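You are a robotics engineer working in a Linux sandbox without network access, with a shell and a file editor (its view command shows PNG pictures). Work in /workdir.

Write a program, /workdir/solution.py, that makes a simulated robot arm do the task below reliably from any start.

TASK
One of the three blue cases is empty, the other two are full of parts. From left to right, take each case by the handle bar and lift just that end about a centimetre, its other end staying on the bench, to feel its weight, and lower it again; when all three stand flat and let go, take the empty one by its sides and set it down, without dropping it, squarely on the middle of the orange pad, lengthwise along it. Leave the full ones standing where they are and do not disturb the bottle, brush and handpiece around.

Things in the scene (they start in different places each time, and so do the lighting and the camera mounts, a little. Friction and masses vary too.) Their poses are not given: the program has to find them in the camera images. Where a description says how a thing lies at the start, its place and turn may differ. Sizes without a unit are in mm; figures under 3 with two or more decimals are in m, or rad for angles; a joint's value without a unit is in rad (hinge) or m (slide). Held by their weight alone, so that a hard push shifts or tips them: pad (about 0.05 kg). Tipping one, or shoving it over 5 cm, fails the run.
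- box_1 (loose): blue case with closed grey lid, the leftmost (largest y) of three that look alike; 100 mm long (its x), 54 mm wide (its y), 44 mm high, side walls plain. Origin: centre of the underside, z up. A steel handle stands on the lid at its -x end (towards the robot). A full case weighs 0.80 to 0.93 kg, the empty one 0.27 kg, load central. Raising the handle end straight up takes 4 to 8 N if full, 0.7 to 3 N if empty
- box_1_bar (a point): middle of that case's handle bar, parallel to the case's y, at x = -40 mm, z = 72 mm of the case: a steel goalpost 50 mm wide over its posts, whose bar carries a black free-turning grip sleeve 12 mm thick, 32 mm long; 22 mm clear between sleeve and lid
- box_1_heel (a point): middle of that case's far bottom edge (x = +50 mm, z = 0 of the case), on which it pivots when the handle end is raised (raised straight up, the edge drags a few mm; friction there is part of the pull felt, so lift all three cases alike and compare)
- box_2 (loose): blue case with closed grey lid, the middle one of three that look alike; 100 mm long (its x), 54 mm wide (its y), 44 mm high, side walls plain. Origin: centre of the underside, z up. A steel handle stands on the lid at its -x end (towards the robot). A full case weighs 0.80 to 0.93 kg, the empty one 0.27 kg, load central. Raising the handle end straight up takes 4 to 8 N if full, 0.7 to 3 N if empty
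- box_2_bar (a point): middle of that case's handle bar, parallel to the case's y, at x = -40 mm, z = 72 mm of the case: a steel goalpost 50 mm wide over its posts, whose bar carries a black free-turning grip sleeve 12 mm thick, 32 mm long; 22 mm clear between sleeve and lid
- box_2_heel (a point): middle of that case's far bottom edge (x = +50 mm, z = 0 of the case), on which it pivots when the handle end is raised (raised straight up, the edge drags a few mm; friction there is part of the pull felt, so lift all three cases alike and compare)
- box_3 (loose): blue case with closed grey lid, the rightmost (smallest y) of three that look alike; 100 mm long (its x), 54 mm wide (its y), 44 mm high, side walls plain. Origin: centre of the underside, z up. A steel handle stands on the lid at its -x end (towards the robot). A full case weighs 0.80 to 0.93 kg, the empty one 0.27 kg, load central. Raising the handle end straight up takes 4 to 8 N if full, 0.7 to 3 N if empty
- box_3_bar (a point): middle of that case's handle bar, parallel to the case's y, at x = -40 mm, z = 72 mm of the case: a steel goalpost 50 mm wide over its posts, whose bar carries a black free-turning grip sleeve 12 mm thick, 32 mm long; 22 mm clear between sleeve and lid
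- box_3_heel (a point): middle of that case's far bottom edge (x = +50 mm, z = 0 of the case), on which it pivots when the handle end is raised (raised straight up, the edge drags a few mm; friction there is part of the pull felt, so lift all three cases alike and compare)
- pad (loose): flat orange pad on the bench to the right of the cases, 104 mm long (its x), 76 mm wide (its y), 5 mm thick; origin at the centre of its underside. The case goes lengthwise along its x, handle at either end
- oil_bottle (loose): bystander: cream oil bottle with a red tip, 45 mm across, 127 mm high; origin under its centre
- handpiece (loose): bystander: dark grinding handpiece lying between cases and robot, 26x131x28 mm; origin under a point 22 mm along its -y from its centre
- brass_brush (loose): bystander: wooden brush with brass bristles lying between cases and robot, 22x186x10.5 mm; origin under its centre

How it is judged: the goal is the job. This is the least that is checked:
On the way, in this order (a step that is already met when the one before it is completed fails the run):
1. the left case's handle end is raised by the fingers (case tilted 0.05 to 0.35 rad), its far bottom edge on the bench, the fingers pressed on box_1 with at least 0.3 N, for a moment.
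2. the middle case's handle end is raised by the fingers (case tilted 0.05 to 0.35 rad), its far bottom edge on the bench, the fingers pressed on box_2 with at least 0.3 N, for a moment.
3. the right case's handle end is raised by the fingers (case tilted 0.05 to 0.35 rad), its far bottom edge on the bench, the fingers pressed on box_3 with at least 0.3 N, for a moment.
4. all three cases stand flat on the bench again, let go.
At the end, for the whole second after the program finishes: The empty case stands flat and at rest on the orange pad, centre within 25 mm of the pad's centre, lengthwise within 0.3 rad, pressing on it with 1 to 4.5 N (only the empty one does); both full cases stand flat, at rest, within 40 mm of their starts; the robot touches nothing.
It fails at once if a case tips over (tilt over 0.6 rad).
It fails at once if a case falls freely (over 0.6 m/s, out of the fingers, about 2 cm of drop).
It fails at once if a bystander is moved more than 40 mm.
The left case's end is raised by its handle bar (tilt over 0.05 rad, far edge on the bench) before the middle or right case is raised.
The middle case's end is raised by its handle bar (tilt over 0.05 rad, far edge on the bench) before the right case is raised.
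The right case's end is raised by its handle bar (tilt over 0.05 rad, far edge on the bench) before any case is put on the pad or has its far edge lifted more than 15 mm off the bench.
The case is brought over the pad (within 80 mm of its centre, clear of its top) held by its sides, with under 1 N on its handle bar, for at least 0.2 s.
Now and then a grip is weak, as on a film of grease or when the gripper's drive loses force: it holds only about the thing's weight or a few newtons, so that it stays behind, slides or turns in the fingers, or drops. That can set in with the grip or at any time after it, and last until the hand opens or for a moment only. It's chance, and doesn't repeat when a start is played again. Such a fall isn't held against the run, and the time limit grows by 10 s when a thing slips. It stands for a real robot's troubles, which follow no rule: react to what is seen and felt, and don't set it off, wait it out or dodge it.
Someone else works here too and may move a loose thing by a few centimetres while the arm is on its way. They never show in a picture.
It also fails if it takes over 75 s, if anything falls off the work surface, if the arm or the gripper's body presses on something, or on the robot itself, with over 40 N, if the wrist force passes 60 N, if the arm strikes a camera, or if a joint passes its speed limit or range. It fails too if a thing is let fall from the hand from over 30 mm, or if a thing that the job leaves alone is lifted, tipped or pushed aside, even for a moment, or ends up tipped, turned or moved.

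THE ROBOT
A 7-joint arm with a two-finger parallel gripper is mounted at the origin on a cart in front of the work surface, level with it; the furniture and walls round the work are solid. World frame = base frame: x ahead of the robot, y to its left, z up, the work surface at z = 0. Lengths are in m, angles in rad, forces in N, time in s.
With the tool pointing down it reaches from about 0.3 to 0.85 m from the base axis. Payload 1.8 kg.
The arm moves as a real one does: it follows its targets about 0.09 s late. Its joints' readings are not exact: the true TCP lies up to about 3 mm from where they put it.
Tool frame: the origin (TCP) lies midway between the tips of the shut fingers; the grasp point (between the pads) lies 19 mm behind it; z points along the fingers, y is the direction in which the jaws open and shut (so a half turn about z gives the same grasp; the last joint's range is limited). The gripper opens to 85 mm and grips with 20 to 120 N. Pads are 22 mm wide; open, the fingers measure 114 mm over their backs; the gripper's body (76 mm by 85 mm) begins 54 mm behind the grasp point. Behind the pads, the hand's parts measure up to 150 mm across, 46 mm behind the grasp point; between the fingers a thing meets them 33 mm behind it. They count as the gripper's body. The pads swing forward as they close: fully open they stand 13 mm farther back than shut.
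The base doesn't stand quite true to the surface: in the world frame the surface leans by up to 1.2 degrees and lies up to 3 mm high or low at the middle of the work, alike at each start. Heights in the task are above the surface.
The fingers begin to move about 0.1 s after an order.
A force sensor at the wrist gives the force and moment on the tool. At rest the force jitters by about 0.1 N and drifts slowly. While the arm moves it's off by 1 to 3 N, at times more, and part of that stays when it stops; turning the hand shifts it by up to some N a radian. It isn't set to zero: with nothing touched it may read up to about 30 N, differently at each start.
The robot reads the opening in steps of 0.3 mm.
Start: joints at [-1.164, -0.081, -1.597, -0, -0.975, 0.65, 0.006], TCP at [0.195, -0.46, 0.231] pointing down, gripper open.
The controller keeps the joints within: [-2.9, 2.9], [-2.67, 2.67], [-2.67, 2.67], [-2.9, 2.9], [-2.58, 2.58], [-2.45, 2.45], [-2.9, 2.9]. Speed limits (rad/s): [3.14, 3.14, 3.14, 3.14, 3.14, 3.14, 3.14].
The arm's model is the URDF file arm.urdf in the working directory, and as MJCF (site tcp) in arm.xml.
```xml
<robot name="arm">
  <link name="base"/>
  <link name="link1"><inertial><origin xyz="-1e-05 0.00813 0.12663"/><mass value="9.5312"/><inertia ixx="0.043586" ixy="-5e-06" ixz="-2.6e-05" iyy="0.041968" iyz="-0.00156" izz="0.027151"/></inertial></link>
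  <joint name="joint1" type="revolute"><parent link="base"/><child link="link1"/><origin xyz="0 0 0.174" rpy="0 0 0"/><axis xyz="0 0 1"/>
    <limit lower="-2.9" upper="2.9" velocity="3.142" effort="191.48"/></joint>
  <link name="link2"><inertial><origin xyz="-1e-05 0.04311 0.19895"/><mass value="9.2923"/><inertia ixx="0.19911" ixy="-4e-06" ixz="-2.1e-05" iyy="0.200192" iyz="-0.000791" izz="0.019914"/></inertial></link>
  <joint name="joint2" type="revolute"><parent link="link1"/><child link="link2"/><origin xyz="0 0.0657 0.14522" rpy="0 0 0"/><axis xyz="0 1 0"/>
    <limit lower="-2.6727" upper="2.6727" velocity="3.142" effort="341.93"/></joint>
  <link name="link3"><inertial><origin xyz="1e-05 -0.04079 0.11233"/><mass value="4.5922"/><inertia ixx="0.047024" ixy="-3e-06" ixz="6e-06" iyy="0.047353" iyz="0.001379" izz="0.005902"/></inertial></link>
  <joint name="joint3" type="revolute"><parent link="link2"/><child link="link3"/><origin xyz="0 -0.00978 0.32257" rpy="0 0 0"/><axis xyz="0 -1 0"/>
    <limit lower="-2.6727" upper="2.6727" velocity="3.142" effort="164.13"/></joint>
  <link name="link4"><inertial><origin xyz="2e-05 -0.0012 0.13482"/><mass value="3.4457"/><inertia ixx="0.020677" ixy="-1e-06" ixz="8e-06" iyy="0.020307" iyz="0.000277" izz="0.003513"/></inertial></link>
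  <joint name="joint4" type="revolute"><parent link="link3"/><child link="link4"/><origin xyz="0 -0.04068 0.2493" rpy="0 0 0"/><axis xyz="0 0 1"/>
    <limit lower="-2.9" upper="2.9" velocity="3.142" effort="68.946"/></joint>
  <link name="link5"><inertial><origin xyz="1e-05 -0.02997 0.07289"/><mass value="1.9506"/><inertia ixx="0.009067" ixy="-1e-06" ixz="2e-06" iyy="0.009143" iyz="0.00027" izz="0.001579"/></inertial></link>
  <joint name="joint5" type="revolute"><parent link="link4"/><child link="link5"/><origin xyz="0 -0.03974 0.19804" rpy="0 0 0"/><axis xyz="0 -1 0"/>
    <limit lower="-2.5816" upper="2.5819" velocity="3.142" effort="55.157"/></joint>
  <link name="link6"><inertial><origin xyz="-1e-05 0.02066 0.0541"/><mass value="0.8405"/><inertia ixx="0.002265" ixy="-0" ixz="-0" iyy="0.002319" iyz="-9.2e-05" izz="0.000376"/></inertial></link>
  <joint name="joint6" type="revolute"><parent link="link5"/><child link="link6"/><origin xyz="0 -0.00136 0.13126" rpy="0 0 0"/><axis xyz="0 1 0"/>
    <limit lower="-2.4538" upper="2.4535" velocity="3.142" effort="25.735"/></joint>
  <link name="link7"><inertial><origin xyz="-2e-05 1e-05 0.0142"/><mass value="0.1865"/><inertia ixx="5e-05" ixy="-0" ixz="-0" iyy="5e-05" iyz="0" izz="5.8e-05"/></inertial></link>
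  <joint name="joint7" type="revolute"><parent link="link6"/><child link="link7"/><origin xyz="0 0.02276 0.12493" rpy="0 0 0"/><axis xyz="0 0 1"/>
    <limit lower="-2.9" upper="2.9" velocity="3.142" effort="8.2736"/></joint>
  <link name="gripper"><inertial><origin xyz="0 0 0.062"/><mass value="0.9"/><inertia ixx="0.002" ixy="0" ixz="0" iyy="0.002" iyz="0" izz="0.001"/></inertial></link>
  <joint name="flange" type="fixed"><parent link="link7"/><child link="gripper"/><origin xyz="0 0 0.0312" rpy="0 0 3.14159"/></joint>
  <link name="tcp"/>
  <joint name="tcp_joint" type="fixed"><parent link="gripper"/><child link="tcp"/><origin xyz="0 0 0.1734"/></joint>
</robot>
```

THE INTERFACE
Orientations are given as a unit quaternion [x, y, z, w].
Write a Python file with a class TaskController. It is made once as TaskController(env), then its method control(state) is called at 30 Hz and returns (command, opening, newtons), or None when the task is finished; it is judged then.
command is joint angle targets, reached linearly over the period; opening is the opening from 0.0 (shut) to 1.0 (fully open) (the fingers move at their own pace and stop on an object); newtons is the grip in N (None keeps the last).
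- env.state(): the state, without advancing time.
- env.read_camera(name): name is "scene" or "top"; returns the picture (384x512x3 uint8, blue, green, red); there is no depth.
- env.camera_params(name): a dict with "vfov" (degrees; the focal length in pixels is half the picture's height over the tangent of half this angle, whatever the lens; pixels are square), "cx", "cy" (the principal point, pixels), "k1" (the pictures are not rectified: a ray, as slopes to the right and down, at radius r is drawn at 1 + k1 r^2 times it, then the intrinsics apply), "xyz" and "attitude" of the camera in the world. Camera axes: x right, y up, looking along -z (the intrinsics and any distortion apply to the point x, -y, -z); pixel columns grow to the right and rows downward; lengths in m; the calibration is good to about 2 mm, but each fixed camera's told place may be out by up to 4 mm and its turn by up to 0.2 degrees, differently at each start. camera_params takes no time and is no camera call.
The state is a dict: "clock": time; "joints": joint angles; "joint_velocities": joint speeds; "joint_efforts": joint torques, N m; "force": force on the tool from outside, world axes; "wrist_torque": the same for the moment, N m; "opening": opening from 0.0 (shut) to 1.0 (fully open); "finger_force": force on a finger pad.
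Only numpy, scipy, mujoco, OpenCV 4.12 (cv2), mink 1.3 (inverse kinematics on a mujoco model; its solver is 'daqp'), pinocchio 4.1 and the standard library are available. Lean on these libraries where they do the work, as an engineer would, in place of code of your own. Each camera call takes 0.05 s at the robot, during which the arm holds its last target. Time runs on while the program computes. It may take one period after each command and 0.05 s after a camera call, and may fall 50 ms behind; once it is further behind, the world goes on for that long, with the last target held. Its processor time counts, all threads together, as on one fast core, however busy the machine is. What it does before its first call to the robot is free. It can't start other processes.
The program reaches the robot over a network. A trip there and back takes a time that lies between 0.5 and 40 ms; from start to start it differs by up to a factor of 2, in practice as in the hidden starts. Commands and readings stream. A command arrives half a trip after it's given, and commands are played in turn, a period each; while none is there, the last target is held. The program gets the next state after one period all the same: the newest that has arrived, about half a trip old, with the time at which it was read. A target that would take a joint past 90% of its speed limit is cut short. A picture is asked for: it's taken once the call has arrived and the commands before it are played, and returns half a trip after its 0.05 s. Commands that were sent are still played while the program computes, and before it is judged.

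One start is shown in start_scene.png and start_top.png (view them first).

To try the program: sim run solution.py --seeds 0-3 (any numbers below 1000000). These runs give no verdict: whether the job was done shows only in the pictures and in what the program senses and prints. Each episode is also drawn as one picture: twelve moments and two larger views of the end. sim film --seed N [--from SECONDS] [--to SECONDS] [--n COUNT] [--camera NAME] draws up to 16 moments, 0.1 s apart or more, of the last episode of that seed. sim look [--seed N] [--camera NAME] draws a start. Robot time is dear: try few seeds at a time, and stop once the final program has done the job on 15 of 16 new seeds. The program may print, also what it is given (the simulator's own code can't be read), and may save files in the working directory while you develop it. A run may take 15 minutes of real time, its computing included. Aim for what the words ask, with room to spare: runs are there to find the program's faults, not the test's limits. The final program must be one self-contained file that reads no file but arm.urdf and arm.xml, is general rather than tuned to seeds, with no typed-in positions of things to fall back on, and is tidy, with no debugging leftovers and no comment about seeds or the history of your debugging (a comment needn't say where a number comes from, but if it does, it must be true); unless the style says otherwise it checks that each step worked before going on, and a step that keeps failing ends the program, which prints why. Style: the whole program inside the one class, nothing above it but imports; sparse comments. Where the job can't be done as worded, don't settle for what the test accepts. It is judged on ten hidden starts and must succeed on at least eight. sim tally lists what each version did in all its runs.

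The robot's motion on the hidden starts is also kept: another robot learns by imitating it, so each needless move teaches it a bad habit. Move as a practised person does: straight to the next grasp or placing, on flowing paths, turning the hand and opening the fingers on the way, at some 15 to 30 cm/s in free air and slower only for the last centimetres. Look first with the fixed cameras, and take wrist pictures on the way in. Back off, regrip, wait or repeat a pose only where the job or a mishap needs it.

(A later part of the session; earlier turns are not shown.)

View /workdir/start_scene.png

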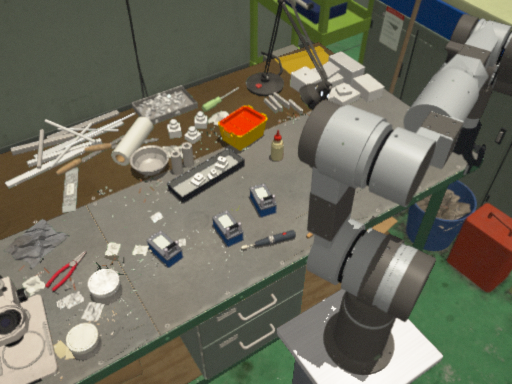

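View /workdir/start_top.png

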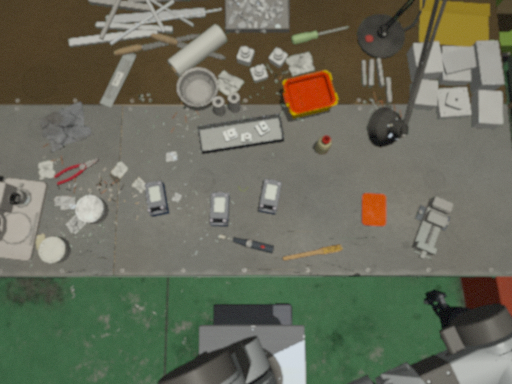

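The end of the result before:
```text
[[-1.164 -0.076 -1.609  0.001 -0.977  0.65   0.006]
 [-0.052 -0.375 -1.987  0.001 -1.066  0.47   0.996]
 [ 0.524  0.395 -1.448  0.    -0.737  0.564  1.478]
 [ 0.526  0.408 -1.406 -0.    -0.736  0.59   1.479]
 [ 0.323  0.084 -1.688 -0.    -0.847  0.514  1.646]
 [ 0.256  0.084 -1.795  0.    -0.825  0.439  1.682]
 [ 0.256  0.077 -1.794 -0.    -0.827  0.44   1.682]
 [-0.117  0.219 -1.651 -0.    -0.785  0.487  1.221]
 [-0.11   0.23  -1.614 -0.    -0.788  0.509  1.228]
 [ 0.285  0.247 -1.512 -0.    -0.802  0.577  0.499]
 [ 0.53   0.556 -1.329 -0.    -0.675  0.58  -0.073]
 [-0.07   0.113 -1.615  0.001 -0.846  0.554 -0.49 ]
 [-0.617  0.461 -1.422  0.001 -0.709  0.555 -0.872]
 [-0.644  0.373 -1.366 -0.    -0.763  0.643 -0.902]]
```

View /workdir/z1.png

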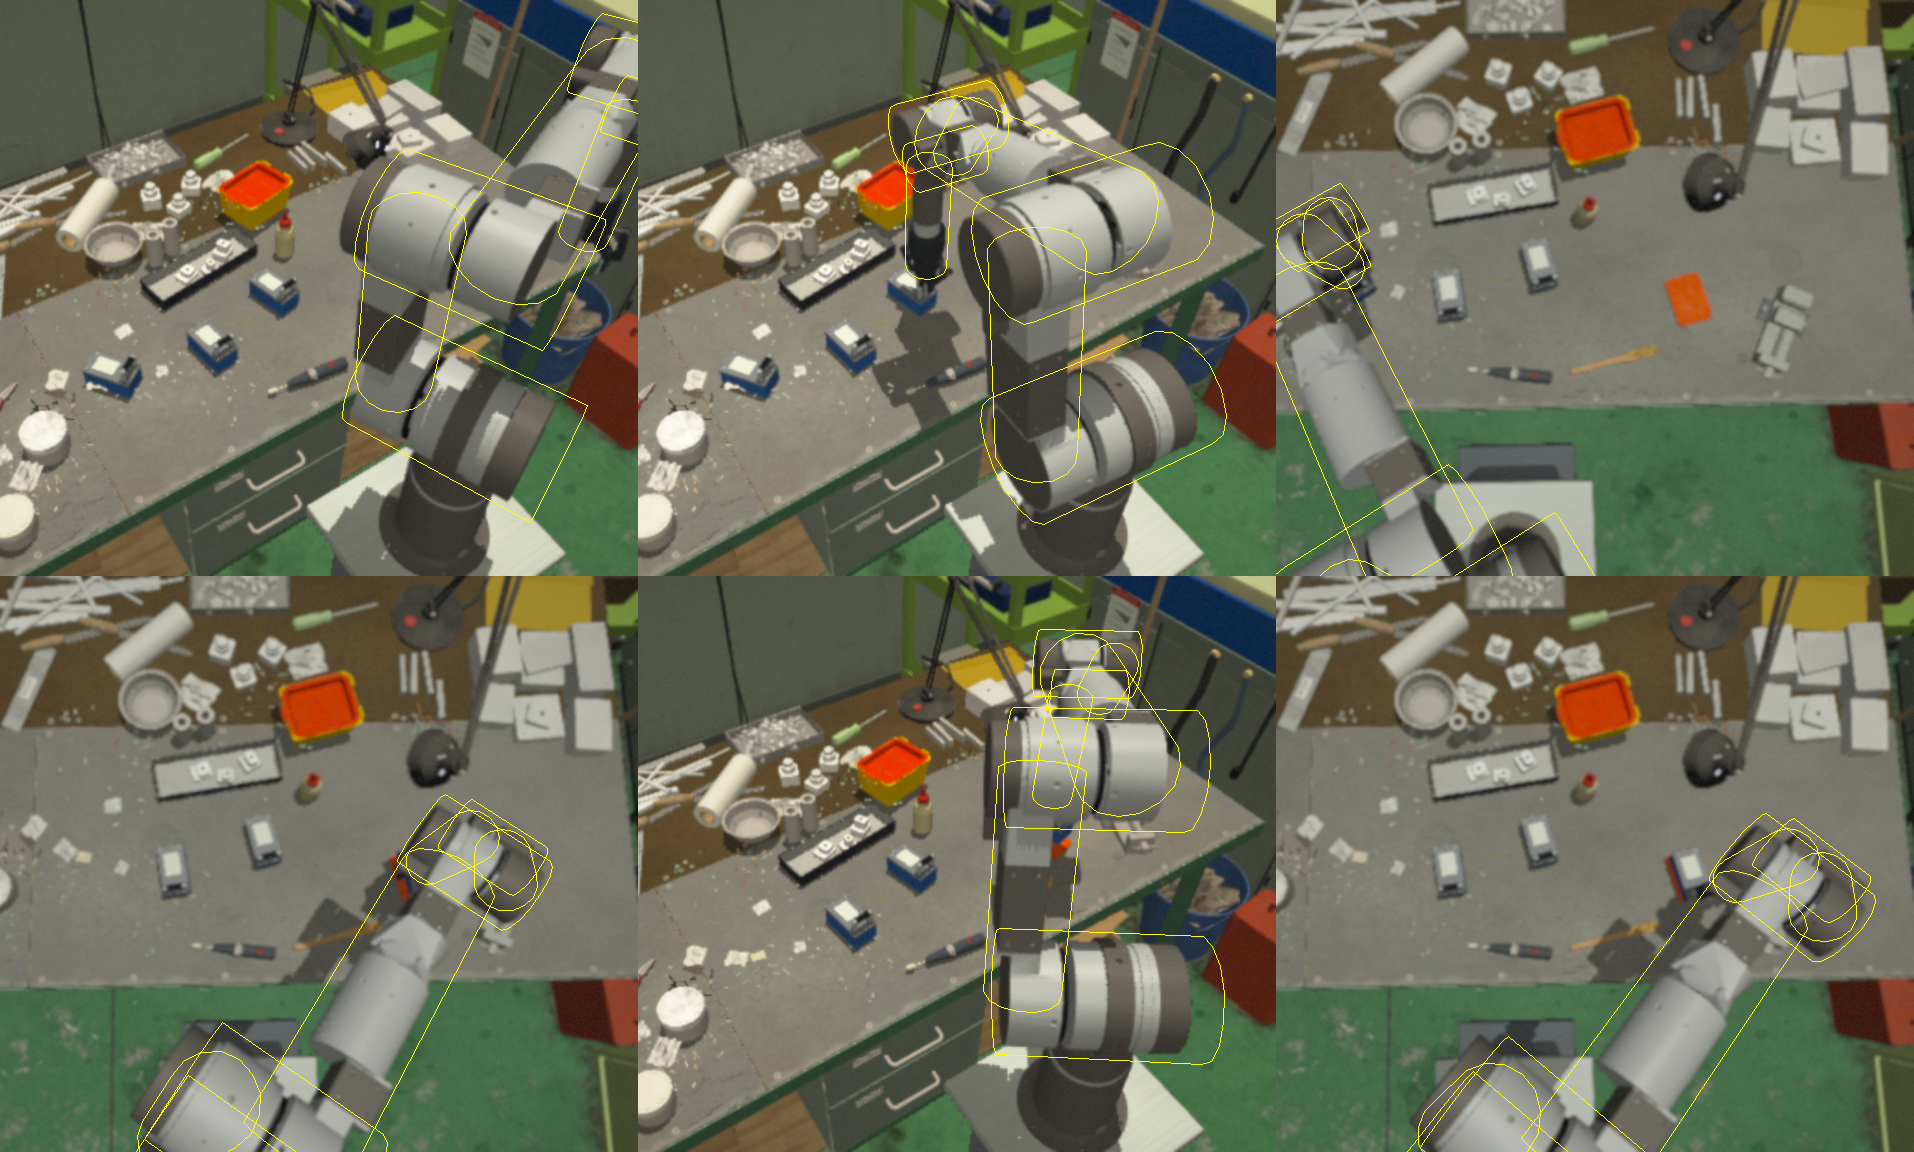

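```bash
cd /workdir; cat > solution.py <<'E'
import cv2
import mink
import mujoco
import numpy as np
from scipy.spatial.transform import Rotation


class TaskController:
    """Hefts three cases by their handles and puts the lightest on the pad.

    The job is one generator that yields a command per period. Hand poses are
    (x, y, z, heading of the jaws); poses of things are (x, y, z, yaw, tilt).
    """

    class Failure(Exception):
        pass

    DT = 1 / 30
    TRIES = 4
    SPEED, TURN_RATE = 0.27, 1.6
    JAW_SPAN, BAR_OPENING, SIDE_OPENING, GRIP = 0.085, 0.045, 0.078, 30.0
    BAR, HEEL = np.array([-0.040, 0, 0.072]), np.array([0.050, 0, 0])
    SLEEVE, WIDTH, PAD_TOP = 0.012, 0.054, 0.005
    HOVER_Z, BAR_Z, SIDE_Z = 0.095, 0.057, 0.016
    HEFT_TILT = 0.135
    BLUE, PALE, DARK, ORANGE = range(4)
    CORNERS = np.array([[-1, -1], [1, -1], [1, 1], [-1, 1]])
    # The arm's silhouette as cylinders: body, one end, other end, radius.
    ARM = (("link2", (0, -0.165, 0), (0, 0.085, 0), 0.085), ("link2", (0, 0.048, 0), (0, 0.048, 0.32), 0.052),
           ("link3", (0, -0.085, 0), (0, 0.13, 0), 0.073), ("link3", (0, -0.04, 0), (0, -0.04, 0.4), 0.06),
           ("link5", (0, -0.06, 0), (0, 0.105, 0), 0.055), ("link6", (0, -0.075, 0), (0, 0.055, 0), 0.045),
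           ("link7", (0, 0, -0.12), (0, 0, 0.13), 0.044))

    def __init__(self, env):
        cv2.setNumThreads(1)
        self.env = env
        self.model = mujoco.MjModel.from_xml_path("arm.xml")
        self.data = mujoco.MjData(self.model)
        self.ik = mink.Configuration(self.model)
        self.tool_task = mink.FrameTask("tcp", "site", 1.0, 0.5, lm_damping=1e-3)
        self.posture_task = mink.PostureTask(self.model, np.array([0, 1, 1, 5, 1, 1, 0]) * 1e-3)
        self.cameras = {name: self.calibration(name) for name in ("scene", "top")}
        self.bias = {name: np.zeros(5) for name in self.cameras}
        self.bottle = None
        self.strokes, self.time = [], 0.0
        self.jaws = self.JAW_SPAN
        self.job = self.run()

    def control(self, state):
        self.state = state
        try:
            return next(self.job, None)
        except self.Failure as reason:
            print("Stopped:", reason)
            return None

    # ---- the job ----

    def run(self):
        self.survey()
        joints = self.env.state()["joints"]
        self.ik.update(joints)
        self.posture_task.set_target(joints)
        self.goal = self.pose = self.hand_pose(joints)
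        pulls, doubtful = np.zeros(3), range(3)
        for _ in range(3):
            for i in doubtful:
                pulls[i] = yield from self.heft(i)
            doubtful = np.flatnonzero(pulls < pulls.min() + 1.0)
            if len(doubtful) == 1:
                break
        else:
            raise self.Failure(f"no case is clearly the lightest; pulls {pulls.round(1)} N.")
        print(f"Pulls {pulls.round(1)} N: case {doubtful[0] + 1} is the empty one.")
        yield from self.deliver(doubtful[0])
        print("The empty case stands on the pad.")

    def heft(self, i):
        """Raises case i by its bar, lowers it, lets go and returns the pull felt."""
        at_bar = False
        for _ in range(self.TRIES):
            at_bar = at_bar or (yield from self.reach(i, by_bar=True))
            if not at_bar:
                continue
            self.watch_bench(i + 1)
            zero = yield from self.grip(self.SLEEVE)
            pull = None
            at_bar = self.holding(self.SLEEVE)
            if at_bar:
                pull = yield from self.raise_and_lower(i, zero)
            yield from self.release(self.BAR_OPENING)
            if pull is not None:
                return pull
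            print(f"Case {i + 1} did not come up with the hand.")
        raise self.Failure(f"case {i + 1} could not be raised by its handle.")

    def raise_and_lower(self, i, zero):
        """The pull across the lever from heel to bar, which friction at the heel
        does not change, or None if the bar slipped."""
        if self.spot(self.look("scene"), i, 0.012, 0.12):
            self.learn_offset(self.place(self.cases[i], self.BAR))
        flat, home = self.cases[i].copy(), self.goal.copy()
        raised = flat + [0, 0, 0, 0, self.HEFT_TILT]
        lift = np.append(self.place(raised, self.BAR) - self.place(flat, self.BAR), 0)
        yield from self.wait(self.stroke(lift, ramp=0.3) + 0.2)
        force = np.mean((yield from self.wait(0.3)), axis=0) - zero
        tilt = self.measure_tilt(self.look("scene"), flat, raised)
        self.note('heft', i, force, 'tilt', tilt, self.state['finger_force'])
        if not self.holding(self.SLEEVE) or (tilt is not None and tilt < 0.03):
            yield from self.release(self.BAR_OPENING)
            yield from self.wait(self.stroke(-lift, ramp=0.25))
            return None
        self.stroke(-lift - [0, 0, 0.0015, 0], ramp=0.35)
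        loads = []
        while self.strokes:
            yield from self.tick()
            loads.append(self.state["force"][2] - zero[2])
            if loads[-1] > 4:
                self.halt()
        hung = self.goal[2] < home[2] + 0.002 and np.median(loads[len(loads) // 2:]) < 0
        self.note('lowered', hung, np.round(loads, 1))
        yield from self.release(self.BAR_OPENING)
        if not (hung if tilt is None else tilt > 0.08):
            yield from self.wait(self.stroke(home - self.goal, ramp=0.2))
            return None
        lever = self.place(raised, self.BAR) - self.place(raised, self.HEEL)
        across = np.cross([-np.sin(flat[3]), np.cos(flat[3]), 0], lever)
        return -force @ across / np.linalg.norm(across)

    def deliver(self, i):
        for _ in range(self.TRIES):
            if not (yield from self.reach(i, by_bar=False)):
                continue
            self.watch_bench()
            yield from self.grip(self.WIDTH)
            set_down = self.holding(self.WIDTH) and (yield from self.carry(i)) and (yield from self.set_down(i))
            yield from self.release(self.SIDE_OPENING)
            if not set_down:
                print("The case is not in the hand.")
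            top = yield from self.search(i, 0.08 if not set_down else 0.03)
            if self.stands_on_pad(top, i):
                return
        raise self.Failure("the empty case could not be set on the pad.")

    def carry(self, i):
        """Brings the held case to just above the pad; False if it is lost on the way."""
        self.spot(self.look("scene"), i, 0.012, 0.12)
        self.hold = self.cases[i][:4] - self.goal
        others = [case[:2] for k, case in enumerate(self.cases) if k != i]
        passing = [self.nearest_on_way(self.pad[:2], other) for other in others]
        crossing = any(np.linalg.norm(p - o) < min(0.16, np.linalg.norm(self.goal[:2] - o)) for p, o in zip(passing, others))
        height = (0.105 if crossing else 0.05) - self.hold[2]
        if not (yield from self.wait_holding(i, self.travel(self.above_pad(), height) - 0.1)):
            return False
        if self.pad_has_moved(self.look("top", [self.cases[i]])):
            print("The pad has been moved.")
            if not (yield from self.wait_holding(i, self.step_back(0.105 - self.hold[2]))):
                return False
            self.find_pad(self.look("top", [self.cases[i]]))
            return (yield from self.wait_holding(i, self.travel(self.above_pad(), self.goal[2]) - 0.1))
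        return True

    def above_pad(self):
        target = self.pad[:4] + [0, 0, self.PAD_TOP + 0.028, 0] - self.hold
        return np.append(target[:3], self.reachable_heading(target, 2.85))

    def wait_holding(self, i, duration):
        for _ in range(round(duration / self.DT)):
            yield from self.tick()
            if not self.still_held(i):
                return False
        return True

    def still_held(self, i):
        if not self.holding(self.WIDTH):
            self.halt()
            return False
        hand = self.hand_pose(self.state["joints"])
        hand[3] = self.pose[3] + self.wrap(hand[3] - self.pose[3])
        self.cases[i][:4] = hand + self.hold
        return True

    def set_down(self, i):
        """Lowers until the pad is felt, pressing harder on a case that hangs askew or low."""
        rest = self.PAD_TOP - self.hold[2]
        zero = np.mean((yield from self.wait(0.1)), axis=0)[2]
        duration = self.stroke([0, 0, rest + 0.004 - self.goal[2], 0], speed=0.05, ramp=0.2)
        self.stroke([0, 0, -0.010, 0], speed=0.014, ramp=0.2, delay=duration - 0.2)
        while self.strokes:
            yield from self.tick()
            if not self.still_held(i):
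                return False
            if self.state["force"][2] - zero > (5 if self.pose[2] < rest + 0.003 else 12):
                self.halt()
        self.note('down', self.pose[2] - rest, self.state["force"][2] - zero)
        return True

    def stands_on_pad(self, top, i):
        if self.pad_has_moved(top):
            self.find_pad(top)
        error = self.cases[i] - self.pad
        self.note('on pad', error)
        return np.hypot(*error[:2]) < 0.014 and abs(self.wrap(error[3])) < 0.15

    def search(self, i, radius):
        """Draws the empty hand clear and finds case i again; returns the view from above."""
        yield from self.wait(self.step_back(self.HOVER_Z + 0.02))
        others = np.delete(self.cases, i, axis=0)
        self.cases[i][2] = self.PAD_TOP if np.hypot(*(self.cases[i] - self.pad)[:2]) < 0.05 else 0
        top = self.look("top", others)
        if not (self.spot(top, i, radius, 0.24 if radius < 0.05 else np.pi, anywhere=True)
                or self.spot(self.look("scene", others), i, 0.15, np.pi, anywhere=True)
                or self.spot(top, i, 0.15, np.pi, anywhere=True)):
            raise self.Failure(f"case {i + 1} is not to be seen standing near its place.")
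        self.blank(top, [self.cases[i]])
        return top

    def reach(self, i, by_bar):
        """Goes to a grasp on case i, with a last look just before the fingers go down."""
        target = self.grasp_pose(i, by_bar, 2.6)
        duration = self.travel(np.array([*target[:2], self.HOVER_Z, target[3]]), self.HOVER_Z + 0.01)
        yield from self.wait(0.2)
        self.jaws = self.BAR_OPENING if by_bar else self.SIDE_OPENING
        yield from self.wait(duration - 0.3)
        if self.spot(self.look("scene"), i) is False:
            yield from self.search(i, 0.08)
            return False
        target = self.grasp_pose(i, by_bar, 2.85)
        shift = (target - self.goal) * [1, 1, 0, 1]
        duration = self.stroke(shift, speed=0.15, ramp=0.25)
        delay = duration - 0.2 if abs(shift[3]) > 0.1 or np.hypot(*shift[:2]) > 0.006 else 0
        duration = self.stroke([0, 0, target[2] - self.goal[2], 0], speed=0.12, ramp=0.3, delay=delay)
        zero = self.state["force"][2]
        for _ in range(round(duration / self.DT) + 1):
            yield from self.tick()
            if self.state["finger_force"] > 2 or self.state["force"][2] - zero > 10:
                print(f"The fingers met something on the way down to case {i + 1}.")
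                self.halt()
                yield from self.search(i, 0.08)
                return False
        return True

    def grasp_pose(self, i, by_bar, limit):
        case = self.cases[i]
        point = self.place(case, self.BAR if by_bar else np.zeros(3))
        grasp = np.array([*point[:2], case[2] + self.BAR_Z, case[3]])
        later = []
        if not by_bar:
            grasp[2:] = case[2] + self.SIDE_Z, case[3] + np.pi / 2
            later = [(self.pad, self.wrap(self.pad[3] - case[3]))]
        return np.append(grasp[:3], self.reachable_heading(grasp, limit, later))

    def reachable_heading(self, target, limit, later=()):
        """The nearest equivalent heading that keeps the last joint within the limit,
        also at later places after a further turn."""
        def excess(heading):
            base = self.ik.q[6] - np.arctan2(self.pose[1], self.pose[0]) + self.pose[3] - heading
            return max(limit, *(abs(base + np.arctan2(p[1], p[0]) - turn) for p, turn in [(target, 0), *later]))

        nearest = self.goal[3] + self.wrap(target[3] - self.goal[3])
        return min(nearest + np.pi * np.array([0, -1, 1]), key=excess)

    def learn_offset(self, bar):
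        """A gripped bar lies between the jaws, which shows how far the cameras are out."""
        along = np.array([np.cos(self.goal[3]), np.sin(self.goal[3]), 0, 0, 0])
        correction = 0.7 * along * (along[:2] @ (self.goal[:2] - bar[:2]))
        self.note('offset', correction)
        for pose in (self.cases, self.pad, *self.bias.values()):
            pose += correction

    # ---- the hand ----

    def grip(self, width):
        """Shuts the fingers and returns the wrist's reading from before they touched."""
        self.jaws = 0.0
        free, steady = [self.state["force"]], 0
        for _ in range(45):
            before = self.gap()
            yield from self.tick()
            touching = self.state["finger_force"] > 0.2
            if not touching and self.gap() > width:
                free.append(self.state["force"])
            steady = steady + 1 if touching and abs(self.gap() - before) < 0.0005 else 0
            if steady == 2 or self.gap() < width - 0.006:
                break
        self.note('grip', self.gap(), self.state["finger_force"], len(free))
        return np.mean(free[-8:], axis=0)

    def release(self, opening):
        self.jaws = opening
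        clear = min(self.gap() + 0.008, opening - 0.015)
        for _ in range(45):
            if self.gap() > clear and self.state["finger_force"] < 2:
                return
            yield from self.tick()
        raise self.Failure("the fingers do not let go.")

    def gap(self):
        return self.state["opening"] * self.JAW_SPAN

    def holding(self, width):
        return abs(self.gap() - width + 0.001) < 0.0035

    def note(self, *a):
        pass

    # ---- motion: overlapping straight strokes add up to a flowing path ----

    def stroke(self, delta, speed=SPEED, ramp=0.4, delay=0.0):
        """Starts a stroke after the delay and returns the time until it ends."""
        delta = np.asarray(delta, float)
        duration = ramp + max(np.linalg.norm(delta[:3]) / speed, abs(delta[3]) / self.TURN_RATE, ramp)
        self.strokes.append((delta, self.time + delay, duration, ramp))
        self.goal = self.goal + delta
        return delay + duration

    def travel(self, target, height):
        """Up to the height, across, wide of the bottle, and down to the target."""
        start = 0.0
        if height > self.goal[2] + 0.002:
            start = self.stroke([0, 0, height - self.goal[2], 0], speed=0.22, ramp=0.32) - 0.38
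        over = np.array([*target[:2], height, target[3]])
        if self.bottle is not None:
            nearest = self.nearest_on_way(target[:2], self.bottle)
            distance = np.linalg.norm(nearest - self.bottle)
            if distance < min(0.11, *(np.linalg.norm(p[:2] - self.bottle) - 0.005 for p in (self.goal, target))):
                share = np.linalg.norm(nearest - self.goal[:2]) / np.linalg.norm((target - self.goal)[:2])
                via = share * (over - self.goal)
                via[:2] += (nearest - self.bottle) * (0.12 / distance - 1)
                start = self.stroke(via, delay=start) - 0.4
        end = self.stroke(over - self.goal, delay=start)
        overlap = 0.64 if height - target[2] < 0.02 else 0.42
        return self.stroke(target - self.goal, speed=0.2, ramp=0.32, delay=end - overlap)

    def nearest_on_way(self, end, point):
        way = end - self.goal[:2]
        return self.goal[:2] + way * np.clip((point - self.goal[:2]) @ way / (way @ way + 1e-9), 0, 1)

    def step_back(self, height):
        """Rises and draws in towards the base, out of the upper camera's way."""
        inward = self.goal[:2] * (1 - 0.10 / np.hypot(*self.goal[:2]))
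        return self.travel(np.array([*inward, height, self.goal[3]]), height) + 0.1

    def halt(self):
        self.strokes, self.goal = [], self.pose.copy()

    def wait(self, duration):
        """Lets the strokes run for a while and returns the wrist's readings."""
        readings = []
        for _ in range(round(duration / self.DT)):
            yield from self.tick()
            readings.append(self.state["force"])
        return readings

    def tick(self):
        self.time += self.DT
        self.strokes = [s for s in self.strokes if self.time < s[1] + s[2]]
        self.pose = self.goal.copy()
        for delta, start, duration, ramp in self.strokes:
            t = self.time - start
            done = self.ramped(t, ramp) - self.ramped(t - duration + ramp, ramp)
            self.pose -= delta * (1 - done / (duration - ramp))
        attitude = mink.SO3.from_rpy_radians(np.pi, 0, self.pose[3] + np.pi / 2)
        self.tool_task.set_target(mink.SE3.from_rotation_and_translation(attitude, self.pose[:3]))
        for _ in range(2):
            velocity = mink.solve_ik(self.ik, [self.tool_task, self.posture_task], self.DT, "daqp")
            self.ik.integrate_inplace(velocity, self.DT)
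        yield self.ik.q, self.jaws / self.JAW_SPAN, self.GRIP

    @staticmethod
    def ramped(t, ramp):
        """Distance covered after t while easing from rest to unit speed."""
        if t >= ramp:
            return t - ramp / 2
        return max(t, 0) / 2 - ramp / (2 * np.pi) * np.sin(np.pi * max(t, 0) / ramp)

    @staticmethod
    def wrap(angle):
        return (angle + np.pi / 2) % np.pi - np.pi / 2

    def hand_pose(self, joints):
        self.data.qpos[:] = joints
        mujoco.mj_kinematics(self.model, self.data)
        axes = self.data.site("tcp").xmat.reshape(3, 3)
        return np.append(self.data.site("tcp").xpos, np.arctan2(axes[1, 1], axes[0, 1]))

    # ---- finding the things ----

    def survey(self):
        scene, top = self.look("scene"), self.look("top")
        blue = self.colours(scene["image"])[self.BLUE] > 0.45
        fits = [self.locate(scene, self.case_faces, p, 0.06, 0.84) for p in self.blobs(scene, blue, 0.017, 20, 900)]
        oblique = []
        for pose, contrast, share in sorted(fits, key=lambda fit: -fit[1] * fit[2]):
            if contrast > 0.07 and all(np.hypot(*(pose - other)[:2]) > 0.05 for other in oblique):
                oblique.append(pose)
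        if len(oblique) < 3:
            raise self.Failure("fewer than three cases are to be seen.")
        oblique = np.array(sorted(oblique[:3], key=lambda pose: -pose[1]))
        above = np.array([self.locate(top, self.case_faces, pose, 0.024, 0.12)[0] for pose in oblique])
        # The cameras' mounting errors are independent, so the truth is taken to lie between them.
        disagreement = np.median(oblique - above, axis=0) * [1, 1, 0, 0, 0]
        self.bias = {"scene": -0.55 * disagreement, "top": 0.45 * disagreement}
        self.cases = (oblique + self.bias["scene"] + above + self.bias["top"]) / 2
        self.contrast = {view["name"]: min(self.locate(view, self.case_faces, case, 0, 0)[1] for case in self.cases)
                         for view in (scene, top)}
        orange = self.colours(top["image"])[self.ORANGE] > 0.9
        pads = [self.locate(top, self.pad_faces, p, 0.012, 1.56) for p in self.blobs(top, orange, self.PAD_TOP, 400, 1100)]
        if not pads:
            raise self.Failure("the pad is not to be seen.")
        self.pad = max(pads, key=lambda fit: fit[1])[0]
        self.find_bottle(top)
        self.note('survey', self.cases.round(3).tolist(), self.pad, self.bottle, disagreement, self.contrast)

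    def watch_bench(self, next_case=3):
        top = self.look("top")
        self.find_bottle(top)
        if self.pad_has_moved(top):
            pose, _, share = self.locate(top, self.pad_faces, self.pad, 0.07, 0.6)
            self.note('PAD MOVED', pose - self.pad, share)
            if share > 0.6:
                self.pad = pose
        if next_case < 3:
            self.spot(top, next_case)

    def spot(self, view, i, radius=0.06, turn=0.48, anywhere=False):
        """Updates case i's pose: True if found, False if missing, None if the arm hides its place."""
        if not anywhere and self.share_in_view(view, self.case_faces, self.cases[i]) < 0.4:
            self.note('hidden', view['name'], i)
            return None
        pose, contrast, share = self.locate(view, self.case_faces, self.cases[i], radius, turn)
        self.note('spot', view['name'], i, (pose - self.cases[i])[[0, 1, 3]], round(contrast / self.contrast[view["name"]], 2), round(share, 2))
        if share < 0.33 or contrast < 0.6 * self.contrast[view["name"]]:
            return False
        self.cases[i] = pose
        return True

    def find_pad(self, top):
        pose, contrast, share = self.locate(top, self.pad_faces, self.pad, 0.08, 0.72)
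        self.note('find pad', pose - self.pad, contrast, share)
        if contrast * share < 0.03:
            raise self.Failure("the pad is not to be seen near its place.")
        self.pad = pose

    def pad_has_moved(self, top):
        """Whether orange shows beside the pad's known place, or is missing within it."""
        pose = self.pad - self.bias["top"]
        outline = self.project(top, self.place(pose, np.array(self.pad_faces(None)[0][1])))
        area = np.zeros((384, 512), np.uint8)
        cv2.fillConvexPoly(area, np.round(outline * 16).astype(np.int32), 1, shift=4)
        x, y = np.clip(np.round(outline.mean(0)).astype(int) - 38, 0, None)
        window = np.s_[y:y + 76, x:x + 76]
        area, clear = area[window], top["clear"][window]
        orange = self.colours(top["image"][window])[self.ORANGE] > 0.9
        _, labels, stats, _ = cv2.connectedComponentsWithStats(orange.astype(np.uint8))
        kernel = np.ones((5, 5), np.uint8)
        strays = np.unique(labels[orange & (area > 0)])
        beside = np.isin(labels, strays) & (cv2.dilate(area, kernel) == 0)
        missing = ~orange & (cv2.erode(area, kernel) & cv2.erode(clear, kernel[2:, 2:]) > 0)
        self.note('pad check', beside.sum(), missing.sum(), (orange & (area > 0)).sum(), (area & clear).sum())
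        return beside.sum() + missing.sum() > 6

    def find_bottle(self, top):
        blue, green, red = cv2.split(top["image"].astype(np.int16))
        tips = [p[:2] for p in self.blobs(top, (red - green > 45) & (green - blue < 25), 0.11, 25, 120)]
        near, within = (self.pad[:2], 0.5) if self.bottle is None else (self.bottle, 0.08)
        tips = [tip for tip in tips if np.linalg.norm(tip - near) < within]
        if tips:
            self.bottle = min(tips, key=lambda tip: np.linalg.norm(tip - near))

    def measure_tilt(self, view, flat, raised):
        """The case's tilt, given that the jaws fix its bar sideways; None if it is hidden."""
        if self.share_in_view(view, self.case_faces, raised) < 0.4:
            return None
        flat, raised = flat - self.bias[view["name"]], raised - self.bias[view["name"]]
        slopes = self.slopes(view, flat[:3], 0.02)
        fits = []
        for tilt in np.arange(-0.02, 0.21, 0.01):
            pose = flat + [0, 0, 0, 0, tilt]
            pose[:2] += (self.place(raised, self.BAR) - self.place(pose, self.BAR))[:2]
            fits.append((self.match(view, slopes, self.case_faces, pose, np.zeros((1, 2)))[0][0], tilt))
        return max(fits)[1]

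    def blobs(self, view, mask, z, smallest, largest):
        """Places of the patches of a colour that lie in front of the robot and within reach."""
        _, _, stats, centres = cv2.connectedComponentsWithStats(mask.astype(np.uint8) & view["clear"])
        places = [self.unproject(view, c, z) for s, c in zip(stats[1:], centres[1:]) if smallest < s[4] < largest]
        return [np.array([x, y, 0, 0, 0]) for x, y, _ in places if x > 0.25 and np.hypot(x, y) < 0.85]

    # ---- cameras ----

    def calibration(self, name):
        told = self.env.camera_params(name)
        return {"name": name, "axes": Rotation.from_quat(told["attitude"]).as_matrix() * [1, -1, -1],
                "eye": np.array(told["xyz"]), "centre": np.array([told["cx"], told["cy"]]),
                "focal": 192 / np.tan(np.radians(told["vfov"]) / 2), "k1": told["k1"]}

    @staticmethod
    def project(view, points):
        local = (points - view["eye"]) @ view["axes"]
        slope = local[..., :2] / local[..., 2:]
        return view["centre"] + view["focal"] * slope * (1 + view["k1"] * (slope ** 2).sum(-1, keepdims=True))

    @staticmethod
    def unproject(view, pixel, z):
        slope = (pixel - view["centre"]) / view["focal"]
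        ray = view["axes"] @ np.append(slope / (1 + view["k1"] * slope @ slope), 1)
        return view["eye"] + ray * (z - view["eye"][2]) / ray[2]

    def place(self, pose, points):
        """From a thing's frame to the world; the tilt is about a case's heel."""
        cy, sy, ct, st = np.cos(pose[3]), np.sin(pose[3]), np.cos(pose[4]), np.sin(pose[4])
        tilted = (points - self.HEEL) @ np.array([[ct, 0, -st], [0, 1, 0], [st, 0, ct]]) + self.HEEL
        return tilted @ np.array([[cy, sy, 0], [-sy, cy, 0], [0, 0, 1]]) + pose[:3]

    def look(self, name, ignored_cases=()):
        """A picture, with a mask of the pixels that are clear of the arm."""
        view = dict(self.cameras[name], image=self.env.read_camera(name), clear=np.ones((384, 512), np.uint8))
        self.state = self.env.state()
        self.hand_pose(self.state["joints"])
        angles = np.linspace(0, 2 * np.pi, 16, endpoint=False)
        circle = np.column_stack([np.cos(angles), np.sin(angles), 0 * angles])
        for link, a, b, radius in self.ARM:
            ring = radius * (circle[:, [0, 2, 1]] if a[2] == b[2] else circle)
            body = self.data.body(link)
            self.cover(view, body.xpos + np.vstack([ring + a, ring + b]) @ body.xmat.reshape(3, 3).T)
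        tcp, half = self.data.site("tcp"), self.gap() / 2
        sections = ((0.013, half - 0.001, half + 0.012, 0), (0.016, half - 0.001, half + 0.02, -0.04),
                    (0.022, 0, min(half + 0.045, 0.076), -0.065), (0.022, 0, 0.06, -0.11))
        rims = np.array([[(s * w, y, z) for s in (-1, 1) for y in (y0, y1)] for w, y0, y1, z in sections])
        for side in (-1, 1):
            for k in range(3):
                self.cover(view, tcp.xpos + (rims[k:k + 2].reshape(-1, 3) * [1, side, 1]) @ tcp.xmat.reshape(3, 3).T)
        self.blank(view, ignored_cases)
        return view

    def blank(self, view, cases):
        body = np.array([[*c, z] for c in self.CORNERS * [0.052, 0.029] for z in (0, 0.046)])
        handle = np.array([[*c, z] for c in self.CORNERS * [0.008, 0.027] + [self.BAR[0], 0] for z in (0.044, 0.08)])
        for case in cases:
            for part in (body, handle):
                self.cover(view, self.place(case - self.bias[view["name"]], part))

    def cover(self, view, points):
        hull = cv2.convexHull(np.round(self.project(view, points)).astype(np.int32))
        cv2.fillConvexPoly(view["clear"], hull, 0)
        cv2.polylines(view["clear"], [hull], True, 0, 2)

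    # ---- fitting the outlines of a thing's coloured faces to a picture ----

    def case_faces(self, eye):
        """The label on the lid, the four walls and the grip sleeve."""
        faces = [(self.PALE, [[*c, 0.044] for c in self.CORNERS * [0.024, 0.0165] + [0.0127, 0]])]
        corners = self.CORNERS * [0.050, 0.027]
        for a, b in zip(corners, np.roll(corners, -1, axis=0)):
            faces.append((self.BLUE, [[*a, 0], [*b, 0], [*b, 0.033], [*a, 0.033]]))
        x, _, z = eye - self.BAR
        across = np.array([z, 0, -x]) * self.SLEEVE / 2 / np.hypot(x, z)
        return faces + [(self.DARK, [self.BAR + s * across + [0, t * 0.016, 0] for s, t in self.CORNERS])]

    def pad_faces(self, eye):
        return [(self.ORANGE, [[*c, self.PAD_TOP] for c in self.CORNERS * [0.052, 0.038]])]

    @staticmethod
    def colours(image):
        """How blue, pale, dark and orange each pixel is."""
        blue, green, red = cv2.split(image.astype(np.float32))
        grey = blue + green + red + 3
        light = np.log(grey / np.median(grey[::4, ::4]))
        coolness = (blue - red) / (blue + red + 20)
        return [np.clip(coolness, 0.08, 0.4) * 2.5, np.clip(light, -0.35, 0.7),
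                np.clip(-light, 0.2, 1.2) * 0.6, np.clip(-coolness, 0.2, 0.65) * 2.5]

    def slopes(self, view, point, radius):
        """The colours' gradients round a point, one below the other, masked."""
        size = round((radius + 0.1) * view["focal"] / np.linalg.norm(point - view["eye"]))
        middle = np.clip(np.round(self.project(view, point)).astype(int), 0, [511, 383])
        corner = np.maximum(middle - size, 0)
        window = np.s_[corner[1]:middle[1] + size, corner[0]:middle[0] + size]
        clear = view["clear"][window].astype(np.float32)
        layers = []
        for colour in self.colours(view["image"][window]):
            dy, dx = np.gradient(cv2.GaussianBlur(colour, (0, 0), 0.8))
            layers.append(cv2.merge([dx * clear, dy * clear, clear]))
        return np.vstack(layers), corner, len(clear)

    def match(self, view, slopes, shape, pose, shifts):
        """For each pixel shift, the summed contrast along the outline and the
        outline's length in view; then its whole length."""
        stack, corner, rows = slopes
        eye = self.place(np.array([0, 0, 0, -pose[3], 0]), view["eye"] - pose[:3])
        layers, faces = map(np.array, zip(*shape(eye)))
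        vertices = self.project(view, self.place(pose, faces)) - corner
        edges = np.roll(vertices, -1, axis=1) - vertices
        lengths = np.linalg.norm(edges, axis=2)
        breadth = (vertices[..., 1] * edges[..., 0] - vertices[..., 0] * edges[..., 1]).sum(1) / lengths.sum(1)
        facing = breadth > 0
        vertices[..., 1] += rows * layers[:, None]
        along = (np.arange(6)[:, None, None, None] + 0.5) / 6
        samples = (vertices[facing] + along * edges[facing]).reshape(-1, 2).astype(np.float32)
        steps = np.tile(edges[facing].reshape(-1, 2) / 6, (6, 1)).astype(np.float32)
        weights = np.tile((lengths * np.minimum(breadth / 4, 1)[:, None])[facing].ravel() / 6, 6).astype(np.float32)
        found = cv2.remap(stack, samples + shifts[:, None].astype(np.float32), None, cv2.INTER_LINEAR)
        return found[..., 0] @ steps[:, 1] - found[..., 1] @ steps[:, 0], found[..., 2] @ weights, weights.sum()

    def share_in_view(self, view, shape, pose):
        pose = pose - self.bias[view["name"]]
        _, seen, length = self.match(view, self.slopes(view, pose[:3], 0), shape, pose, np.zeros((1, 2)))
        return seen[0] / length

    def locate(self, view, shape, guess, radius, turn):
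        """The best pose within the radius and turn of the guess, its mean contrast and its share in view."""
        pose = guess - self.bias[view["name"]]
        slopes = self.slopes(view, pose[:3] + [0, 0, 0.03], radius)
        stages = (radius, 0.004, turn, 0.12), (0.0045, 0.0015, 0.12, 0.04), (0.0015, 0.0005, 0.03, 0.015)
        for reach, step, swing, notch in stages:
            grid = np.arange(-round(reach / step), round(reach / step) + 1) * step
            moves = np.array(np.meshgrid(grid, grid, 0)).reshape(3, -1).T
            moves = moves[np.linalg.norm(moves, axis=1) < reach + step / 2]
            shifts = self.project(view, pose[:3] + moves) - self.project(view, pose[:3])
            fits = []
            for yaw in np.arange(-round(swing / notch), round(swing / notch) + 1) * notch:
                contrast, seen, length = self.match(view, slopes, shape, pose + [0, 0, 0, yaw, 0], shifts)
                k = np.argmax(contrast)
                fits.append((contrast[k], seen[k], length, *moves[k], yaw, 0))
            contrast, seen, length, *change = max(fits)
            pose = pose + change
        return pose + self.bias[view["name"]], contrast / max(seen, 1), seen / length
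E
python off.py | grep survey | sed 's/array//g; s/\([0-9]\.[0-9][0-9][0-9]\)[0-9]*/\1/g'
cat > visib.py <<'E'
from off import *
import mink
t=make('data/p01.pkl');t.note=lambda*a:0;t.survey()
def goto(p,j5=None):
    t.ik.update(Q);q=Q.copy()
    if j5 is not None:q[4]=j5
    t.posture_task.set_target(q);t.goal=t.pose=t.hand_pose(Q);p=np.array(p,float);p[3]=t.reachable_heading(p,2.6)
    for _ in t.wait(t.stroke(p-t.goal,speed=1)+.2):pass
    return t.ik.q
for j5 in (None,0.3):
  print('j5',j5)
  for x in (.43,.5,.57,.63):
    r=[]
    for y in (0,-.05,-.1,-.13,-.16,-.19):
        c=np.array([x,y,0,0,0.]);q=goto([x-.04,y,.057,0],j5);t.env.state=lambda:dict(joints=q,opening=.12)
        r.append(t.share_in_view(t.look('scene'),t.case_faces,c))
    print(x,np.round(r,2),q)
print('pad hover / step back: pad share, case share')
for x in (.39,.5,.61):
    r=[]
    for y in (-.2,-.3,-.42):
        c=np.array([x,y,0,0,0.]);q=goto([x,y,.049,1.57]);t.env.state=lambda:dict(joints=q,opening=.63)
        a=t.share_in_view(t.look('top',[c+[0,0,.033,0,0]]),t.pad_faces,c)
        k=1-.1/np.hypot(x,y);q=goto([x*k,y*k,.115,1.57]);v=t.look('top')
        r.append(np.round([a,t.share_in_view(v,t.pad_faces,c),t.share_in_view(v,t.case_faces,c)],2))
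    print(x,*r)
E
python visib.py
```

```text
survey [[0.47, 0.308, 0.0, 0.16, 0.0], [0.552, 0.191, 0.0, 0.68, 0.0], [0.617, 0.029, 0.0, 0.167, 0.0]] [ 0.512 -0.278  0.    -0.145  0.   ] [ 0.71 -0.22] [-0.008 -0.002  0.     0.     0.   ] {'scene': 0.163, 'top': 0.122}
survey [[0.576, 0.333, 0.0, 0.617, 0.0], [0.533, 0.131, 0.0, 0.145, 0.0], [0.594, -0.06, 0.0, 0.232, 0.0]] [ 0.519 -0.373  0.     0.265  0.   ] [ 0.697 -0.156] [ 0.007 -0.004  0.     0.     0.   ] {'scene': 0.183, 'top': 0.094}
survey [[0.548, 0.321, 0.0, -0.062, 0.0], [0.609, 0.176, 0.0, -0.092, 0.0], [0.501, -0.088, 0.0, -0.17, 0.0]] [ 0.599 -0.204  0.     0.505  0.   ] [ 0.686 -0.145] [-0.003  0.004  0.     0.     0.   ] {'scene': 0.195, 'top': 0.080}
survey [[0.54, 0.307, 0.0, 0.105, 0.0], [0.553, 0.139, 0.0, -0.175, 0.0], [0.618, -0.053, 0.0, 0.06, 0.0]] [ 0.465 -0.263  0.     0.105  0.   ] [ 0.705 -0.21 ] [0.007 0.001 0.    0.    0.   ] {'scene': 0.195, 'top': 0.058}
survey [[0.551, 0.194, 0.0, -0.055, 0.0], [0.571, 0.004, 0.0, 0.015, 0.0], [0.631, -0.152, 0.0, 0.232, 0.0]] [ 0.543 -0.288  0.     0.     0.   ] [ 0.708 -0.224] [ 0.007 -0.001  0.     0.     0.   ] {'scene': 0.140, 'top': 0.074}
survey [[0.566, 0.208, 0.0, -0.072, 0.0], [0.507, 0.048, 0.0, -0.585, 0.0], [0.533, -0.14, 0.0, -0.115, 0.0]] [ 0.528 -0.262  0.     0.44   0.   ] [ 0.692 -0.173] [ 0.008 -0.001  0.     0.     0.   ] {'scene': 0.189, 'top': 0.066}
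survey [[0.531, 0.122, 0.0, -0.12, 0.0], [0.601, -0.002, 0.0, 0.143, 0.0], [0.547, -0.121, 0.0, 0.643, 0.0]] [ 0.398 -0.37   0.     0.055  0.   ] [ 0.682 -0.17 ] [ 0.008 -0.001  0.     0.     0.   ] {'scene': 0.137, 'top': 0.050}
survey [[0.43, 0.355, 0.0, -0.248, 0.0], [0.448, 0.179, 0.0, 0.422, 0.0], [0.526, -0.009, 0.0, 0.032, 0.0]] [ 0.589 -0.409  0.     0.015  0.   ] [ 0.708 -0.208] [-0.004 -0.001  0.    -0.     0.   ] {'scene': 0.136, 'top': 0.089}
j5 None
Traceback (most recent call last):
  File "/workdir/visib.py", line 15, in <module>
    c=np.array([x,y,0,0,0.]);q=goto([x-.04,y,.057,0],j5);t.env.state=lambda:dict(joints=q,opening=.12)
                               ~~~~^^^^^^^^^^^^^^^^^^^^^
  File "/workdir/visib.py", line 8, in goto
    for _ in t.wait(t.stroke(p-t.goal,speed=1)+.2):pass
             ~~~~~~^^^^^^^^^^^^^^^^^^^^^^^^^^^^^^^
  File "/workdir/solution.py", line 352, in wait
    readings.append(self.state["force"])
                    ~~~~~~~~~~^^^^^^^^^
KeyError: 'force'
```

```bash
cd /workdir; sed -i 's/opening=/force=np.zeros(3),opening=/' off.py visib.py; python visib.py
```

```text
j5 None
0.43 [0.7  0.71 0.75 0.69 0.57 0.2 ] [-0.446 -0.132 -1.999  0.    -0.898  0.377  1.125]
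0.5 [0.69 0.74 0.72 0.75 0.67 0.56] [-0.385  0.052 -1.826  0.    -0.835  0.428  1.185]
0.57 [0.72 0.74 0.75 0.76 0.69 0.64] [-0.339  0.23  -1.638  0.    -0.783  0.49   1.232]
0.63 [0.7  0.72 0.72 0.76 0.69 0.64] [-0.307  0.38  -1.464  0.    -0.741  0.556  1.264]
j5 0.3
0.43 [0.7  0.71 0.75 0.74 0.62 0.31] [-0.446 -0.282 -2.247  0.    -0.174  1.003  1.125]
0.5 [0.69 0.74 0.72 0.75 0.68 0.59] [-0.385 -0.066 -2.067  0.    -0.115  1.026  1.185]
0.57 [0.72 0.74 0.75 0.76 0.72 0.66] [-0.339  0.133 -1.872 -0.    -0.08   1.058  1.232]
0.63 [0.7  0.72 0.72 0.76 0.74 0.67] [-0.307  0.296 -1.691 -0.    -0.06   1.094  1.264]
pad hover / step back: pad share, case share
0.39 [0.   0.64 0.7 ] [0.08 0.5  0.51] [0.13 0.45 0.41]
0.5 [0.   0.38 0.35] [0.   0.32 0.17] [0.07 0.28 0.17]
0.61 [0.   0.03 0.  ] [0. 0. 0.] [0.   0.17 0.07]
```

```bash
cd /workdir; sed -i '/^for j5 in/,$d' visib.py; cat >> visib.py <<'E'
def S(q,op):t.env.state=lambda:dict(joints=q,opening=op,force=np.zeros(3))
G=[(x,y) for x in (.39,.5,.61) for y in (-.2,-.3,-.42)]
for j5 in (None,-2.2,-3):
  print('j5',j5)
  for dx,dy,z in [(0,0,.049),(-.03,0,.049),(0,-.03,.049),(-.1,0,.115),(-.07,-.07,.115),(0,-.08,.115),(-.1,-.05,.115),(-.05,-.1,.115)]:
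    r=[];r2=[]
    for x,y in G:
        c=np.array([x,y,0,0,0.]);q=goto([x+dx,y+dy,z,1.57],j5);S(q,.63)
        v=t.look('top',[c+[dx,dy,.033,0,0]] if z<.1 else [])
        r.append(t.share_in_view(v,t.pad_faces,c));r2.append(t.share_in_view(v,t.case_faces,c))
    print((dx,dy,z),np.round(r,2),np.round(r2,2))
  print(q)
  r=[]
  for x,y in [(.43,-.13),(.43,-.16),(.5,-.16),(.5,-.19),(.6,-.19)]:
        c=np.array([x,y,0,0,0.]);q=goto([x-.04,y,.057,0],j5);S(q,.12)
        r.append(t.share_in_view(t.look('scene'),t.case_faces,c))
  print('case3',np.round(r,2))
E
python visib.py
```

```text
j5 None
(0, 0, 0.049) [0.   0.08 0.13 0.   0.   0.07 0.   0.   0.  ] [0.   0.   0.06 0.   0.   0.   0.   0.   0.  ]
(-0.03, 0, 0.049) [0.09 0.27 0.42 0.   0.17 0.3  0.   0.07 0.2 ] [0.01 0.15 0.26 0.   0.05 0.15 0.   0.   0.07]
(0, -0.03, 0.049) [0.27 0.42 0.46 0.13 0.37 0.41 0.   0.24 0.31] [0.04 0.22 0.41 0.   0.14 0.31 0.   0.07 0.24]
(-0.1, 0, 0.115) [0.81 0.97 1.   0.6  0.68 0.85 0.17 0.44 0.68] [0.82 1.   1.   0.43 0.82 0.96 0.01 0.45 0.75]
(-0.07, -0.07, 0.115) [0.92 0.95 1.   0.87 0.9  1.   0.76 0.89 1.  ] [0.97 1.   1.   0.93 1.   1.   0.9  1.   1.  ]
(0, -0.08, 0.115) [0.68 1.   1.   0.59 0.92 1.   0.56 0.79 0.84] [0.99 1.   1.   0.89 0.99 1.   0.74 0.91 0.95]
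(-0.1, -0.05, 0.115) [1.   1.   1.   0.89 0.98 1.   0.7  0.88 0.92] [1.   1.   1.   0.99 1.   1.   0.83 0.96 0.99]
(-0.05, -0.1, 0.115) [1. 1. 1. 1. 1. 1. 1. 1. 1.] [1. 1. 1. 1. 1. 1. 1. 1. 1.]
[-0.744  0.736 -0.902 -0.    -0.622  0.881 -0.744]
case3 [0.69 0.57 0.67 0.56 0.64]
j5 -2.2
(0, 0, 0.049) [0.04 0.08 0.18 0.   0.   0.07 0.   0.   0.  ] [0.   0.   0.06 0.   0.   0.02 0.   0.   0.  ]
(-0.03, 0, 0.049) [0.15 0.28 0.42 0.   0.21 0.36 0.   0.12 0.26] [0.01 0.19 0.26 0.   0.12 0.19 0.   0.05 0.12]
(0, -0.03, 0.049) [0.35 0.43 0.47 0.25 0.39 0.43 0.11 0.26 0.34] [0.04 0.24 0.43 0.01 0.16 0.35 0.   0.08 0.25]
(-0.1, 0, 0.115) [0.66 0.97 1.   0.39 0.7  0.85 0.13 0.44 0.73] [0.75 1.   1.   0.26 0.89 0.96 0.01 0.55 0.77]
(-0.07, -0.07, 0.115) [0.92 0.95 1.   0.87 0.9  1.   0.82 0.89 1.  ] [0.97 1.   1.   0.93 1.   1.   0.93 1.   1.  ]
(0, -0.08, 0.115) [0.74 1.   1.   0.62 0.92 1.   0.61 0.79 0.88] [1.   1.   1.   0.92 1.   1.   0.79 0.91 0.96]
(-0.1, -0.05, 0.115) [1.   1.   1.   0.96 0.98 1.   0.71 0.88 0.92] [1.   1.   1.   1.   1.   1.   0.88 0.96 0.99]
(-0.05, -0.1, 0.115) [1. 1. 1. 1. 1. 1. 1. 1. 1.] [1. 1. 1. 1. 1. 1. 1. 1. 1.]
[-0.744  0.871 -0.637 -0.    -1.063  0.571 -0.744]
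case3 [0.68 0.58 0.68 0.54 0.65]
j5 -3
(0, 0, 0.049) [0.07 0.08 0.18 0.   0.   0.07 0.   0.   0.  ] [0.   0.   0.06 0.   0.   0.02 0.   0.   0.  ]
(-0.03, 0, 0.049) [0.2  0.36 0.42 0.01 0.24 0.34 0.   0.12 0.26] [0.04 0.23 0.26 0.   0.12 0.19 0.   0.05 0.12]
(0, -0.03, 0.049) [0.39 0.43 0.47 0.25 0.39 0.41 0.08 0.25 0.31] [0.05 0.24 0.43 0.01 0.16 0.31 0.   0.07 0.22]
(-0.1, 0, 0.115) [0.69 0.97 1.   0.44 0.78 0.85 0.22 0.5  0.73] [0.8  1.   1.   0.38 0.92 0.96 0.06 0.62 0.77]
(-0.07, -0.07, 0.115) [0.92 0.95 1.   0.87 0.9  1.   0.82 0.89 1.  ] [0.97 1.   1.   0.93 1.   1.   0.93 1.   1.  ]
(0, -0.08, 0.115) [0.74 1.   1.   0.62 0.92 1.   0.61 0.79 0.91] [1.   1.   1.   0.92 0.99 1.   0.76 0.91 0.96]
(-0.1, -0.05, 0.115) [1.   1.   1.   0.96 0.98 1.   0.78 0.88 0.92] [1.   1.   1.   1.   1.   1.   0.88 0.96 0.99]
(-0.05, -0.1, 0.115) [1. 1. 1. 1. 1. 1. 1. 1. 1.] [1. 1. 1. 1. 1. 1. 1. 1. 1.]
[-0.744  0.968 -0.465  0.    -1.273  0.435 -0.744]
case3 [0.64 0.43 0.64 0.47 0.57]
```

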